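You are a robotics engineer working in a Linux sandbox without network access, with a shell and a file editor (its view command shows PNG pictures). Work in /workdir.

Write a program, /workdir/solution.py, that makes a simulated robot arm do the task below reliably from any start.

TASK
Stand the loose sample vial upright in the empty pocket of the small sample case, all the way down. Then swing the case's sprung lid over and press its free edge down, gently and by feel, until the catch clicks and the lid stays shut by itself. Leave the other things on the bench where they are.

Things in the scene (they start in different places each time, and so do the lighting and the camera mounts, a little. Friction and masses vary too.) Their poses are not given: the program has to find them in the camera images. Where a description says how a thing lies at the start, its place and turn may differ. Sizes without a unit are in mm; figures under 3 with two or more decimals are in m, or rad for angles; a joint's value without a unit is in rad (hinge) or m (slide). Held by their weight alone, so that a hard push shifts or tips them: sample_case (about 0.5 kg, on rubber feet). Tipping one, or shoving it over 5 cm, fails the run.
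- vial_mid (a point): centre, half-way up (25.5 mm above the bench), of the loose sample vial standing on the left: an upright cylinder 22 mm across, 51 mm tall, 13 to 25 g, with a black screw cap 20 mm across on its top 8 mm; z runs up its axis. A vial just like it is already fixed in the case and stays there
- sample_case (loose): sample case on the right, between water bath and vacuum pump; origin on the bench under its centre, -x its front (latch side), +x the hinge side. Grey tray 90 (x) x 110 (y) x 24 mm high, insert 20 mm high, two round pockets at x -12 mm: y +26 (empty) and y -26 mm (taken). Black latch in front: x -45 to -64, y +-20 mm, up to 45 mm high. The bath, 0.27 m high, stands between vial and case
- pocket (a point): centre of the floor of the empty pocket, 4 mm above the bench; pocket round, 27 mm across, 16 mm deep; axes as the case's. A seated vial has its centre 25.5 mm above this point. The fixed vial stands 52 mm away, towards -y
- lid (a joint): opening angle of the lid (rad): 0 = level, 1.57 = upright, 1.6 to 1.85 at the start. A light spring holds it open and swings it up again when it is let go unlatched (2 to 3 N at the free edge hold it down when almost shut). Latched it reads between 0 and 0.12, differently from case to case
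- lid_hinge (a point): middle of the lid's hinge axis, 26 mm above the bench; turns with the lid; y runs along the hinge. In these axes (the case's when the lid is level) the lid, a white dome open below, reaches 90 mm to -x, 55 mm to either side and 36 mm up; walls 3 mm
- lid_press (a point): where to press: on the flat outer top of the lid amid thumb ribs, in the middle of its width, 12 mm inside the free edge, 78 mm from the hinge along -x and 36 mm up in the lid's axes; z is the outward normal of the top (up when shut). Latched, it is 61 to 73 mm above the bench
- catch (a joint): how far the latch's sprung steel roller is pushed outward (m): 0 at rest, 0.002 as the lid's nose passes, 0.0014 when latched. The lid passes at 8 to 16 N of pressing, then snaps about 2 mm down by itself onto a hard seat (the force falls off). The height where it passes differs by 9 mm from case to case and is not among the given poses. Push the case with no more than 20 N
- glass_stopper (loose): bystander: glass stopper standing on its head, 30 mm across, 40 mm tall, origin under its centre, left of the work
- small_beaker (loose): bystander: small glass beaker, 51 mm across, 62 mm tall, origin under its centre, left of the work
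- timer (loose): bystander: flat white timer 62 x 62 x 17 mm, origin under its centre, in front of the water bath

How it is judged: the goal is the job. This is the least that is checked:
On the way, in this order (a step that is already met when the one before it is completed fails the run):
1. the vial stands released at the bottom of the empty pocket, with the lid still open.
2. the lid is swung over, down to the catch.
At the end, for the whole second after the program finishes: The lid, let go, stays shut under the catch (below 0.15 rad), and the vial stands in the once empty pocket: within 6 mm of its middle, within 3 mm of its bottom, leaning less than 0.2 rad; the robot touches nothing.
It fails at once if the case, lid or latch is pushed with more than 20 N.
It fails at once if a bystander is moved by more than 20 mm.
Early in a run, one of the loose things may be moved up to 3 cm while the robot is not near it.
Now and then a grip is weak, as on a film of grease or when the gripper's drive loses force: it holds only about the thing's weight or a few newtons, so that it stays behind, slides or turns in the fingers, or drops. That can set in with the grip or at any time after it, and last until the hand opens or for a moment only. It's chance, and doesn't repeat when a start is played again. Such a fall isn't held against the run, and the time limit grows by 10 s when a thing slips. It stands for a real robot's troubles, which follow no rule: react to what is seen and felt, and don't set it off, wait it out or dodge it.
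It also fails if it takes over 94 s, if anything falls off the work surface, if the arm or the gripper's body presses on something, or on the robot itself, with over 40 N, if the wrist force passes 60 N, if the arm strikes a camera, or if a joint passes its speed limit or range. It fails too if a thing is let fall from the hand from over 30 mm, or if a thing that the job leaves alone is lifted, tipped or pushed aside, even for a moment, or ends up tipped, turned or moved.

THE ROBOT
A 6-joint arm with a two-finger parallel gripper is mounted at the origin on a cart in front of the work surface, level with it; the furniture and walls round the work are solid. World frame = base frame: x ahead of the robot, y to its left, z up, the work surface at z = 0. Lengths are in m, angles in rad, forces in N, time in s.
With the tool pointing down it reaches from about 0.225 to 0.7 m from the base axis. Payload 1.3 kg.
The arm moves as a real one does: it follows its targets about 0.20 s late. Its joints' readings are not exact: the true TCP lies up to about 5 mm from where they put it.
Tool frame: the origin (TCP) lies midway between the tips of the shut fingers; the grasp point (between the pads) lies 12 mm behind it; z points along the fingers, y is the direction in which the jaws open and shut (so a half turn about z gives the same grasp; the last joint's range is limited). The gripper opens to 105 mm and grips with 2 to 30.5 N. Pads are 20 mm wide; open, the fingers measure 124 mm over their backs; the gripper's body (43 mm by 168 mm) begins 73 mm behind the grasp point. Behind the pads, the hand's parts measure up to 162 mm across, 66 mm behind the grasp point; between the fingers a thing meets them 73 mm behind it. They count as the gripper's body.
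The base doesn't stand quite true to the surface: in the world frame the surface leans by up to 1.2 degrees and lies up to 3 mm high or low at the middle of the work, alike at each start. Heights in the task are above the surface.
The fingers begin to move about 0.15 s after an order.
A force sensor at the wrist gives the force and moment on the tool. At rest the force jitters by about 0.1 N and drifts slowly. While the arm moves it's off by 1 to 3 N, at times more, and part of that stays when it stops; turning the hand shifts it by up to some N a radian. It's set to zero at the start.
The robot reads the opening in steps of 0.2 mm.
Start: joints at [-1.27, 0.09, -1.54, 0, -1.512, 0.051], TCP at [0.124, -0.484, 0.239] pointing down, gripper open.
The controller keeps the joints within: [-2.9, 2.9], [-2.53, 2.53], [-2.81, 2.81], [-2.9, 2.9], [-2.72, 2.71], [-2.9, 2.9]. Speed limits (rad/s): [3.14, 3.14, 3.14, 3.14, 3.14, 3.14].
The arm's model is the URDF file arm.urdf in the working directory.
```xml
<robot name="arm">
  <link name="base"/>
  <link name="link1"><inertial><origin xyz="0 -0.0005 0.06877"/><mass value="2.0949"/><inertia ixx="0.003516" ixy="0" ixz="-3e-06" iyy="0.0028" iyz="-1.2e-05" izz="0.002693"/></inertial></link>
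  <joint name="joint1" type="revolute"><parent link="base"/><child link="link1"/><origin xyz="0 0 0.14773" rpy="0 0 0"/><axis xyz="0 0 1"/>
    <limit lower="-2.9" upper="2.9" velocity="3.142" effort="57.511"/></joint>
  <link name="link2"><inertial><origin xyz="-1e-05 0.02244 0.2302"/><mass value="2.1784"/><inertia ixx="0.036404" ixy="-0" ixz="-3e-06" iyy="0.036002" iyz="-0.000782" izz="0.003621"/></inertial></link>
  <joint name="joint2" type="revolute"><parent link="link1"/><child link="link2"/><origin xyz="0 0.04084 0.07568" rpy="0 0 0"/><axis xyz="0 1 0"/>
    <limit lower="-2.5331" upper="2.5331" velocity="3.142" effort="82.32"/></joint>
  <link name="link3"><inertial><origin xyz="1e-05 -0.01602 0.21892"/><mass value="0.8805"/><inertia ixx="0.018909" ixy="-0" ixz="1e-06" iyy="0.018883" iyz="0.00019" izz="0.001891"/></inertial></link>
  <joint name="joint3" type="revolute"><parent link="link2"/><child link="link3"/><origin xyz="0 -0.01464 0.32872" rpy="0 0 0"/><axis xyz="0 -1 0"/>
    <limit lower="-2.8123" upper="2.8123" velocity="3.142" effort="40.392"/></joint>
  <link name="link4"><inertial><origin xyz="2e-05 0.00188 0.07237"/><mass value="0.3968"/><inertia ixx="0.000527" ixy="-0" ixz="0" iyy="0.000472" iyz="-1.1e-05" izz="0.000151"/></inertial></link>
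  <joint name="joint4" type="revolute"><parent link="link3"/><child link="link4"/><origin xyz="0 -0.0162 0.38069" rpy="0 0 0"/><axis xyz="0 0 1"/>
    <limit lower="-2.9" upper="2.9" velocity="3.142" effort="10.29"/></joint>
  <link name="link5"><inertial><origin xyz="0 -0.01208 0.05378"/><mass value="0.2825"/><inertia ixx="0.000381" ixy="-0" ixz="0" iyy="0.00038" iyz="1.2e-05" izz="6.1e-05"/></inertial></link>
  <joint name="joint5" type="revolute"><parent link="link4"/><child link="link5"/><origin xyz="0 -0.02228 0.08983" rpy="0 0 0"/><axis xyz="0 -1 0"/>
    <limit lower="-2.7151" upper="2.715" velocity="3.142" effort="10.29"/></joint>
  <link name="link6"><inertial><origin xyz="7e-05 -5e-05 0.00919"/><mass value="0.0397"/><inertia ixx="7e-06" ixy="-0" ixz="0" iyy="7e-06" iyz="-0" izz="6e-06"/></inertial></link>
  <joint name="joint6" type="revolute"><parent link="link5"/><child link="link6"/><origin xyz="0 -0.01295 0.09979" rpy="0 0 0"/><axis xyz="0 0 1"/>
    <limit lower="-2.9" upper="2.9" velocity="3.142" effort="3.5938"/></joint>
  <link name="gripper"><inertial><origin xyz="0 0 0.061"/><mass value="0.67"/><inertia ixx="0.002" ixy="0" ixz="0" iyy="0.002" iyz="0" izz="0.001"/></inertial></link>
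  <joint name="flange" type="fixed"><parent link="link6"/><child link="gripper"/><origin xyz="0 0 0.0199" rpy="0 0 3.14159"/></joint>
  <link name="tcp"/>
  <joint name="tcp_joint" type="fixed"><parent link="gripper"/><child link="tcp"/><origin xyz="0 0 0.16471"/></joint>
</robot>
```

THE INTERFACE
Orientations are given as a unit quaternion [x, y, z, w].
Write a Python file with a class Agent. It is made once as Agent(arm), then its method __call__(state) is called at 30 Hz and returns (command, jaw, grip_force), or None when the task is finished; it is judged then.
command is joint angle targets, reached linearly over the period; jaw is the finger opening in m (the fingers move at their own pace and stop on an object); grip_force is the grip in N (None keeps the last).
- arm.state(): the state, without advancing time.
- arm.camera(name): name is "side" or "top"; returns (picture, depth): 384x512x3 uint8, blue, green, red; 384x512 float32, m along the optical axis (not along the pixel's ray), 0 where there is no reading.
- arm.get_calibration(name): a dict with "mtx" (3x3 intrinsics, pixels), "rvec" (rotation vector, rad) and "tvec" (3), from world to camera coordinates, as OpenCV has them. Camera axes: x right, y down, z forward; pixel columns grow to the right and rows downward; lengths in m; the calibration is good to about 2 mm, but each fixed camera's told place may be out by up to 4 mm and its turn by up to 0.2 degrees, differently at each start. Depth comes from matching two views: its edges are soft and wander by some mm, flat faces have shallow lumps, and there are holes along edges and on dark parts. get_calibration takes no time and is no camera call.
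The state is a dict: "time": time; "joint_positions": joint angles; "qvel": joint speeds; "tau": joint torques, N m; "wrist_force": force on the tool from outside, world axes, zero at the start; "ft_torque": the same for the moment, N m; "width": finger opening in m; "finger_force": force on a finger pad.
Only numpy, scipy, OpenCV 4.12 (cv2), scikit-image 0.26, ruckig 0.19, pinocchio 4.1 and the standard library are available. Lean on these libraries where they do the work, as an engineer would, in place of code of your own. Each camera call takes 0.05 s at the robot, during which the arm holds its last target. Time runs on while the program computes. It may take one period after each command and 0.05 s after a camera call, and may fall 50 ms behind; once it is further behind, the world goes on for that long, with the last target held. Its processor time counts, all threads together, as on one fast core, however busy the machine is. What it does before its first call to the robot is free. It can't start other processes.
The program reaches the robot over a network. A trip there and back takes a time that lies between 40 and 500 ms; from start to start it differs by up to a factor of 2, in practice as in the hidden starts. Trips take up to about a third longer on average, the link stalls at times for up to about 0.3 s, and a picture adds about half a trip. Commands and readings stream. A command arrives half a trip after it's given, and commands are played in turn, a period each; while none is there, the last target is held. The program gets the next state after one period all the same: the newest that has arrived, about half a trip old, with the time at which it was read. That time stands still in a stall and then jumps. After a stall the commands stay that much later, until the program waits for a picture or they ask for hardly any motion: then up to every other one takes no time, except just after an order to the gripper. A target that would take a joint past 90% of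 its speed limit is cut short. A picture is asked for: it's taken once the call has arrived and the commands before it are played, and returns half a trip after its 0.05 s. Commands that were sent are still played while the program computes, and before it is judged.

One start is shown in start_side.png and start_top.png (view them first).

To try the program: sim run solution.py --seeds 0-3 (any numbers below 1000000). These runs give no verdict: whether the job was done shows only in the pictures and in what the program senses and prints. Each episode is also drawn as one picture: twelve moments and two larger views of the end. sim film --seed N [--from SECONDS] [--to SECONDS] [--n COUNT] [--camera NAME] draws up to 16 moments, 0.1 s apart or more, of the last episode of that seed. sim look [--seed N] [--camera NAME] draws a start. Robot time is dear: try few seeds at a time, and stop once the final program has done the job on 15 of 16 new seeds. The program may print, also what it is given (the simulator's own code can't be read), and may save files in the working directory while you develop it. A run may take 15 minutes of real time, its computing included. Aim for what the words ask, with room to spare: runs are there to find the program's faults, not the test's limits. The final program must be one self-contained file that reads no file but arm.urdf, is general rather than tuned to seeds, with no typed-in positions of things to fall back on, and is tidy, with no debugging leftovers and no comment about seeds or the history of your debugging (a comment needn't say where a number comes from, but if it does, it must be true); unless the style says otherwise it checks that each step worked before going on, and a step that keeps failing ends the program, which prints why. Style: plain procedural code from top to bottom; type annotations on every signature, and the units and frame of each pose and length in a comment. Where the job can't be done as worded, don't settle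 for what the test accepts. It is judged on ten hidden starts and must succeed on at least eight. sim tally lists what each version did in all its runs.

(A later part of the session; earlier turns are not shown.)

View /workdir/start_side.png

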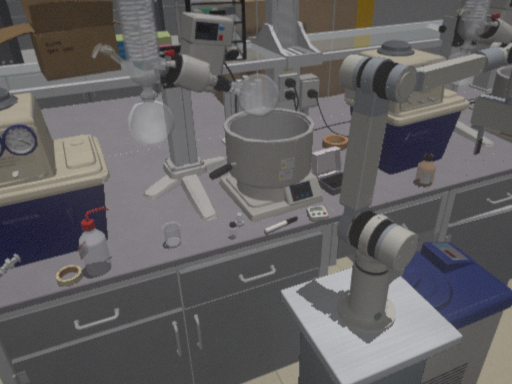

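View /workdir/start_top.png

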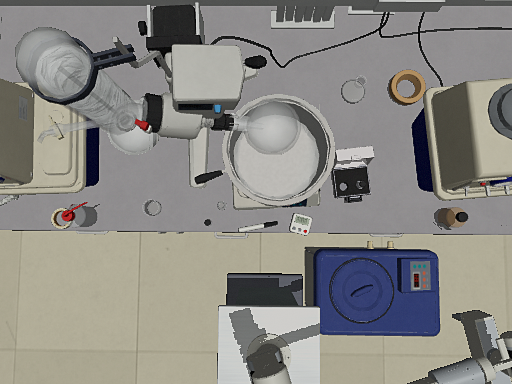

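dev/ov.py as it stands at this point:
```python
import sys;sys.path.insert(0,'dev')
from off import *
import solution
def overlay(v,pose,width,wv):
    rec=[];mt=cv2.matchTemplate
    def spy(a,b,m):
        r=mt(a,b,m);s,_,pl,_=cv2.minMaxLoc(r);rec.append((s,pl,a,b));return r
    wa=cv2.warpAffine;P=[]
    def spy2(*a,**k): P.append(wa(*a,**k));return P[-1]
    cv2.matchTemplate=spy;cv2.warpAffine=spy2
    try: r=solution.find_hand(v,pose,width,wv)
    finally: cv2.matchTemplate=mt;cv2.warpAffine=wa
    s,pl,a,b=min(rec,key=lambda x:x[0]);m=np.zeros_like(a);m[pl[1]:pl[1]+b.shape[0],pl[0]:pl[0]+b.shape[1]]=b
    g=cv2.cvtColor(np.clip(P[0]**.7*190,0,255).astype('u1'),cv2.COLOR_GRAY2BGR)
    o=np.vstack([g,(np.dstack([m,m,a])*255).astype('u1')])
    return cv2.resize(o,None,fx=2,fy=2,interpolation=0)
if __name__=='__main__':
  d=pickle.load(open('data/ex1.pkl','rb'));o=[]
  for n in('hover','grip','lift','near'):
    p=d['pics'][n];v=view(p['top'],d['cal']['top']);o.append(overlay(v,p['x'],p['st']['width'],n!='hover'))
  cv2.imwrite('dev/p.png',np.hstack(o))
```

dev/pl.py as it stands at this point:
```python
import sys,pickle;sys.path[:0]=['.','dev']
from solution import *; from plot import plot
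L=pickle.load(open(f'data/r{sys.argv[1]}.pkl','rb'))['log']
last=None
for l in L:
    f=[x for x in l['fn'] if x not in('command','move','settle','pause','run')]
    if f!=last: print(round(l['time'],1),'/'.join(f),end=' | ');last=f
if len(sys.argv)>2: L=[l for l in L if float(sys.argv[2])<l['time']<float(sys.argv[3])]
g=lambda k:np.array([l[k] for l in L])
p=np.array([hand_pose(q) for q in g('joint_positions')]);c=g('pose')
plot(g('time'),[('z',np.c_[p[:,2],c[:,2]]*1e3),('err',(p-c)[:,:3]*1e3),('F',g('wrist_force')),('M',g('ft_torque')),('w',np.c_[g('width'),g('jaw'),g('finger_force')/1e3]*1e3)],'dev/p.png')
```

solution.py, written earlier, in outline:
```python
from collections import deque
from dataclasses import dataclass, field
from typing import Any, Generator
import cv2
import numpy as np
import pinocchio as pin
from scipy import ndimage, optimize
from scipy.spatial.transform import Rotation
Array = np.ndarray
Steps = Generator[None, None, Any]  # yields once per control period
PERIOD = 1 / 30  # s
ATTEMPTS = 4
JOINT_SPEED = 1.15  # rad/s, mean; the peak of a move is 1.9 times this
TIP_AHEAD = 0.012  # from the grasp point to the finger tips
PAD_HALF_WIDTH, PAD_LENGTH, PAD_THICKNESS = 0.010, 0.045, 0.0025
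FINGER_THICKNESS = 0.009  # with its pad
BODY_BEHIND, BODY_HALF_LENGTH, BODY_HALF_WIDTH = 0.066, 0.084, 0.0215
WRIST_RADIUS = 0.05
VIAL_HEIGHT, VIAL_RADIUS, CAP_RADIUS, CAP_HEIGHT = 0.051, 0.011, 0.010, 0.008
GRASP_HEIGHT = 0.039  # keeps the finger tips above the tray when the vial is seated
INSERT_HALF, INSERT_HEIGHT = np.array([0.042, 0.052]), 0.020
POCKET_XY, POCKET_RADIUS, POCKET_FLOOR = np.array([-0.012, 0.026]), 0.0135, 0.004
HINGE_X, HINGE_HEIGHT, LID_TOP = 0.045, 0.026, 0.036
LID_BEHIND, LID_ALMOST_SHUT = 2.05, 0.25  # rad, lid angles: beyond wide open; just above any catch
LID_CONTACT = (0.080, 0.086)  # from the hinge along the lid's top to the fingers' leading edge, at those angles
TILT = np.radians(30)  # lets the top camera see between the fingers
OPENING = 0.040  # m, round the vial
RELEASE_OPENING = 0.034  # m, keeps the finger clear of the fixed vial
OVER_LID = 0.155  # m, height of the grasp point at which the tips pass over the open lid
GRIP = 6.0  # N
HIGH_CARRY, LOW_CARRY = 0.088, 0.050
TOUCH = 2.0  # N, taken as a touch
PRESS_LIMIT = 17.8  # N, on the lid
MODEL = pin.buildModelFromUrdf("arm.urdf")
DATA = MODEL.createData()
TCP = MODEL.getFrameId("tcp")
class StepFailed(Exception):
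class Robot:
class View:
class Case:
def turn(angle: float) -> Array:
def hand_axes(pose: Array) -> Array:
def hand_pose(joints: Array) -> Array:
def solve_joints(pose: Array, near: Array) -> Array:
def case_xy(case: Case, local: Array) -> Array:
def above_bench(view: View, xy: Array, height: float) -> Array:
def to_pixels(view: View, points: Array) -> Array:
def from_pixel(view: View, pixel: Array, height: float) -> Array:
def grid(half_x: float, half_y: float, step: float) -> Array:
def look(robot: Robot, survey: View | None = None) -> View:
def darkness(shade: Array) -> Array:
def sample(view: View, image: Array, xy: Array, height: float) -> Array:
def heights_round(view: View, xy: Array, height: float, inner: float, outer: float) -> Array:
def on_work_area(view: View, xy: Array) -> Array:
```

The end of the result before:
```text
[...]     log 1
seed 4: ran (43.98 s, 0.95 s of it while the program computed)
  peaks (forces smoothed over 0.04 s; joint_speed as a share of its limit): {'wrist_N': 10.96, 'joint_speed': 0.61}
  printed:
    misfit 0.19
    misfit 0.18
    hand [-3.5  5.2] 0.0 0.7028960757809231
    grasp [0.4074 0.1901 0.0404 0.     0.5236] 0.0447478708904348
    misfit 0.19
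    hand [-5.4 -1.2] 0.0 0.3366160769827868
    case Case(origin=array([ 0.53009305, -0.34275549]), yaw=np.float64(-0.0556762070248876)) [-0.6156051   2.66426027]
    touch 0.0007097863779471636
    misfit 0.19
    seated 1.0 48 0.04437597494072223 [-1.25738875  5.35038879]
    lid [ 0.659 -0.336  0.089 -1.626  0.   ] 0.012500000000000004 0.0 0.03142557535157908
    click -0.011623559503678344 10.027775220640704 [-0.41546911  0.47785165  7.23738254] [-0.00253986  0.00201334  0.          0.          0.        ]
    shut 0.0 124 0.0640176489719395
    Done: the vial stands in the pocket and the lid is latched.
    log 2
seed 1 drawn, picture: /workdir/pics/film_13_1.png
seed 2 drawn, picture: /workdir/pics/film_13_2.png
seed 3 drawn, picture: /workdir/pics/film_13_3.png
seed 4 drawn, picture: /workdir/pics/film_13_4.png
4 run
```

```bash
cd /workdir; cat > dev/ov2.py <<'E'
import sys;sys.path.insert(0,'dev')
from ov import *
rows=[]
for k in sys.argv[1:]:
    d=pickle.load(open(f'data/r{k}.pkl','rb'));P=d['pics'];sv=view(P[0]['img'],d['cal']['top']);o=[]
    for p in P:
        v=view(p['img'],d['cal']['top'],sv)
        if p['fn'] in('seat_vial','stand_back') and len(o)<2:
            t=overlay(v,p['pose'],p['st']['width'],p['fn']=='seat_vial');o+=[np.hstack([t[:len(t)//2],t[len(t)//2:]])[::2,::2]]
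    for fn in ('seat_vial','face_case'):
        p=[p for p in P if p['fn']==fn][0];v=view(p['img'],d['cal']['top'],sv);c=find_case(v)
        u,w=to_pixels(v,np.r_[case_xy(c,[-.02,.03]),.02]).astype(int);H=o[0].shape[0]
        o.append(cv2.resize((255*(p['img'][0][w-27:w+27,u-36:u+36]/255)**.7).astype('u1'),(H*4//3,H),interpolation=0))
    rows.append(np.hstack(o))
cv2.imwrite('dev/p.png',cv2.resize(np.vstack(rows),None,fx=1.3,fy=1.3))
E
python3 dev/ov2.py 4 3 1 2 >/dev/null; cp dev/p.png dev/p2.png; python3 dev/pl.py 4 5 26
```

View /workdir/dev/p2.png

View /workdir/dev/p.png

```text
0.0 stow_vial | 1.8 stow_vial/stand_back | 4.2 stow_vial/pick_vial | 7.7 stow_vial/pick_vial/grip | 8.3 stow_vial/pick_vial/grip/set_jaw | 8.9 stow_vial/carry_vial | 13.4 stow_vial/seat_vial | 14.7 stow_vial/seat_vial/feel_down/resting_force | 15.5 stow_vial/seat_vial/feel_down | 19.0 stow_vial/seat_vial | 20.5 stow_vial/seat_vial/feel_down/resting_force | 21.5 stow_vial/seat_vial/feel_down | 26.3 stow_vial/let_go/set_jaw | 26.8 stow_vial/let_go | 27.5 stow_vial/face_case | 30.4 shut_lid/swing_lid | 33.1 shut_lid/swing_lid/resting_force | 33.9 shut_lid/swing_lid | 37.4 shut_lid/press_lid | 43.5 shut_lid | 44.8 shut_lid/face_case | 46.4  |
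```

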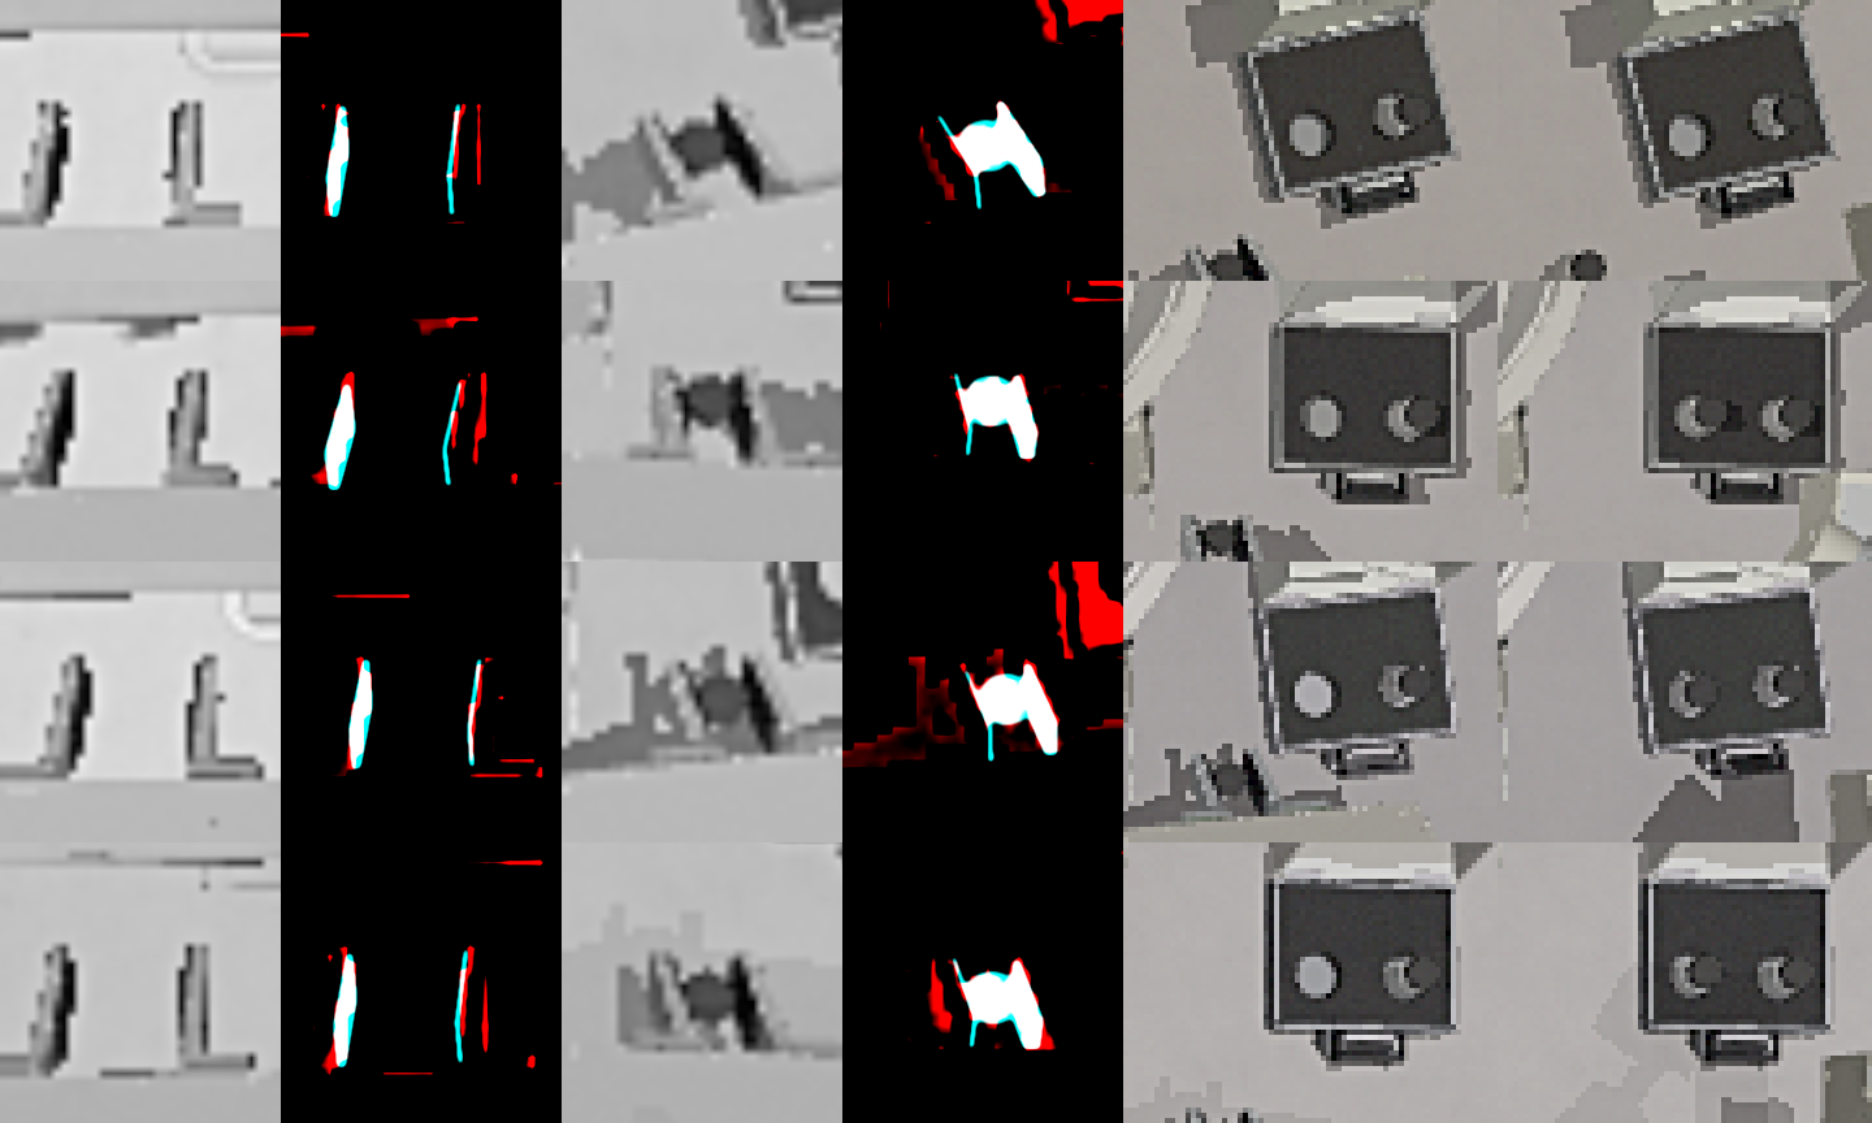

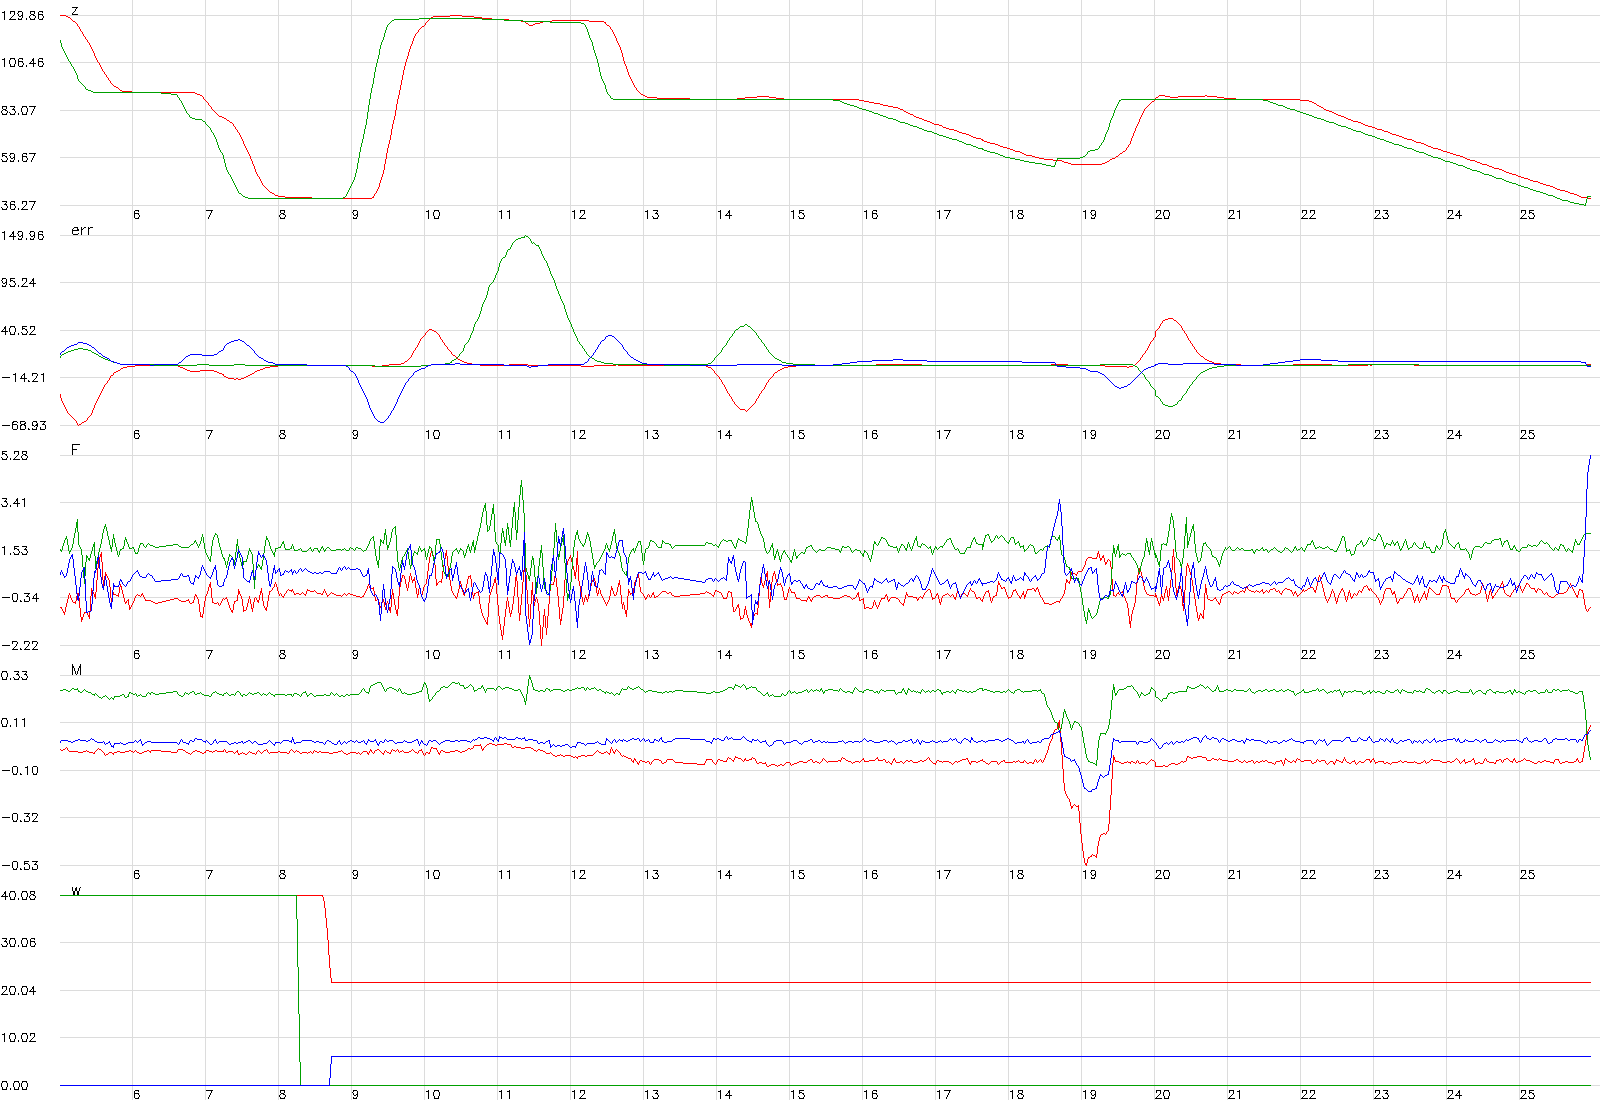

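```bash
cd /workdir; cat > dev/bias.py <<'E'
import sys,io,contextlib;sys.path.insert(0,'dev')
from ov import *
from solution import *
def q(f,*a):
    with contextlib.redirect_stdout(io.StringIO()): return f(*a)
for k in sys.argv[1:]:
    d=pickle.load(open(f'data/r{k}.pkl','rb'));P=d['pics'];sv=view(P[0]['img'],d['cal']['top'])
    p=[p for p in P if p['fn']=='seat_vial'][0];v=view(p['img'],d['cal']['top'],sv);c=q(find_case,v)
    ho,vo=q(find_hand,v,p['pose'],p['st']['width'],True);pk=find_pocket(v,c)
    f=[p for p in P if p['fn']=='face_case'][0];v2=view(f['img'],d['cal']['top'],sv)
    s=find_standing_vial(v2,c)
    if s is not None: print(k,'free vial - predicted',((s-p['pose'][:2]-vo)*1e3).round(1))
    g=grid(.015,.015,.001);g=g[np.linalg.norm(g,axis=1)<.016]
    fx=pk+turn(c.yaw)@[0,-.052]
    sm=lambda vv,xy:sample(vv,vv.shade,xy+g,.05)
    def cen(vv,xy):
        s=sample(vv,vv.shade,xy+g,.02);w=np.clip(s-.4,0,.2);return np.average(g,axis=0,weights=w)*1e3,w.sum()/.2
    print(k,'pocket-rect',((pk-case_xy(c,POCKET_XY))*1e3).round(1),'empty',*map(lambda x:np.round(x,1),cen(v,pk)),'new',*map(lambda x:np.round(x,1),cen(v2,pk)),'fixed',*map(lambda x:np.round(x,1),cen(v2,fx)))
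    out=[]
    for vv,z in((v,.02),(v2,.055)):
        G=grid(.06,.07,.0003);im=sample(vv,vv.shade,pk+(G-POCKET_XY)@turn(c.yaw).T,z).reshape(-1,401).T[::-1,::-1]
        im=cv2.cvtColor(np.clip(im**.8*330-40,0,255).astype('u1').copy(),cv2.COLOR_GRAY2BGR)
        px=lambda x,y:(int((.07-y)/.0003),int((.06-x)/.0003))
        for y in(.026,-.026): cv2.circle(im,px(-.012,y),int((.0135 if z<.03 else .01)/.0003),(0,0,255))
        if z<.03: cv2.rectangle(im,px(.045,.055),px(-.045,-.055),(0,255,0));cv2.rectangle(im,px(.042,.052),px(-.042,-.052),(0,0,255))
        out.append(im)
    globals().setdefault('O',[]).append(np.vstack(out))
cv2.imwrite('dev/p.png',np.hstack(O))
E
python3 dev/bias.py 4 3 1 2
```

View /workdir/dev/p.png

```text
4 free vial - predicted [0.2 2.6]
4 pocket-rect [-1.6  3.2] empty [-0.4  2.1] 394.0 new [-1.5  2.9] 391.5 fixed [-1.2  4.5] 260.5
3 pocket-rect [-1.8 -1.5] empty [-0.6  1.7] 376.3 new [-0.9  6.3] 242.9 fixed [-0.4  6.4] 244.1
1 pocket-rect [-1.1  1.8] empty [-0.2  1.9] 503.1 new [-1.7  4.8] 247.4 fixed [-1.9  3.9] 272.2
2 pocket-rect [-0.6  2.7] empty [-0.5  2.1] 441.6 new [-0.6  5. ] 184.3 fixed [-0.5  4.1] 210.4
```

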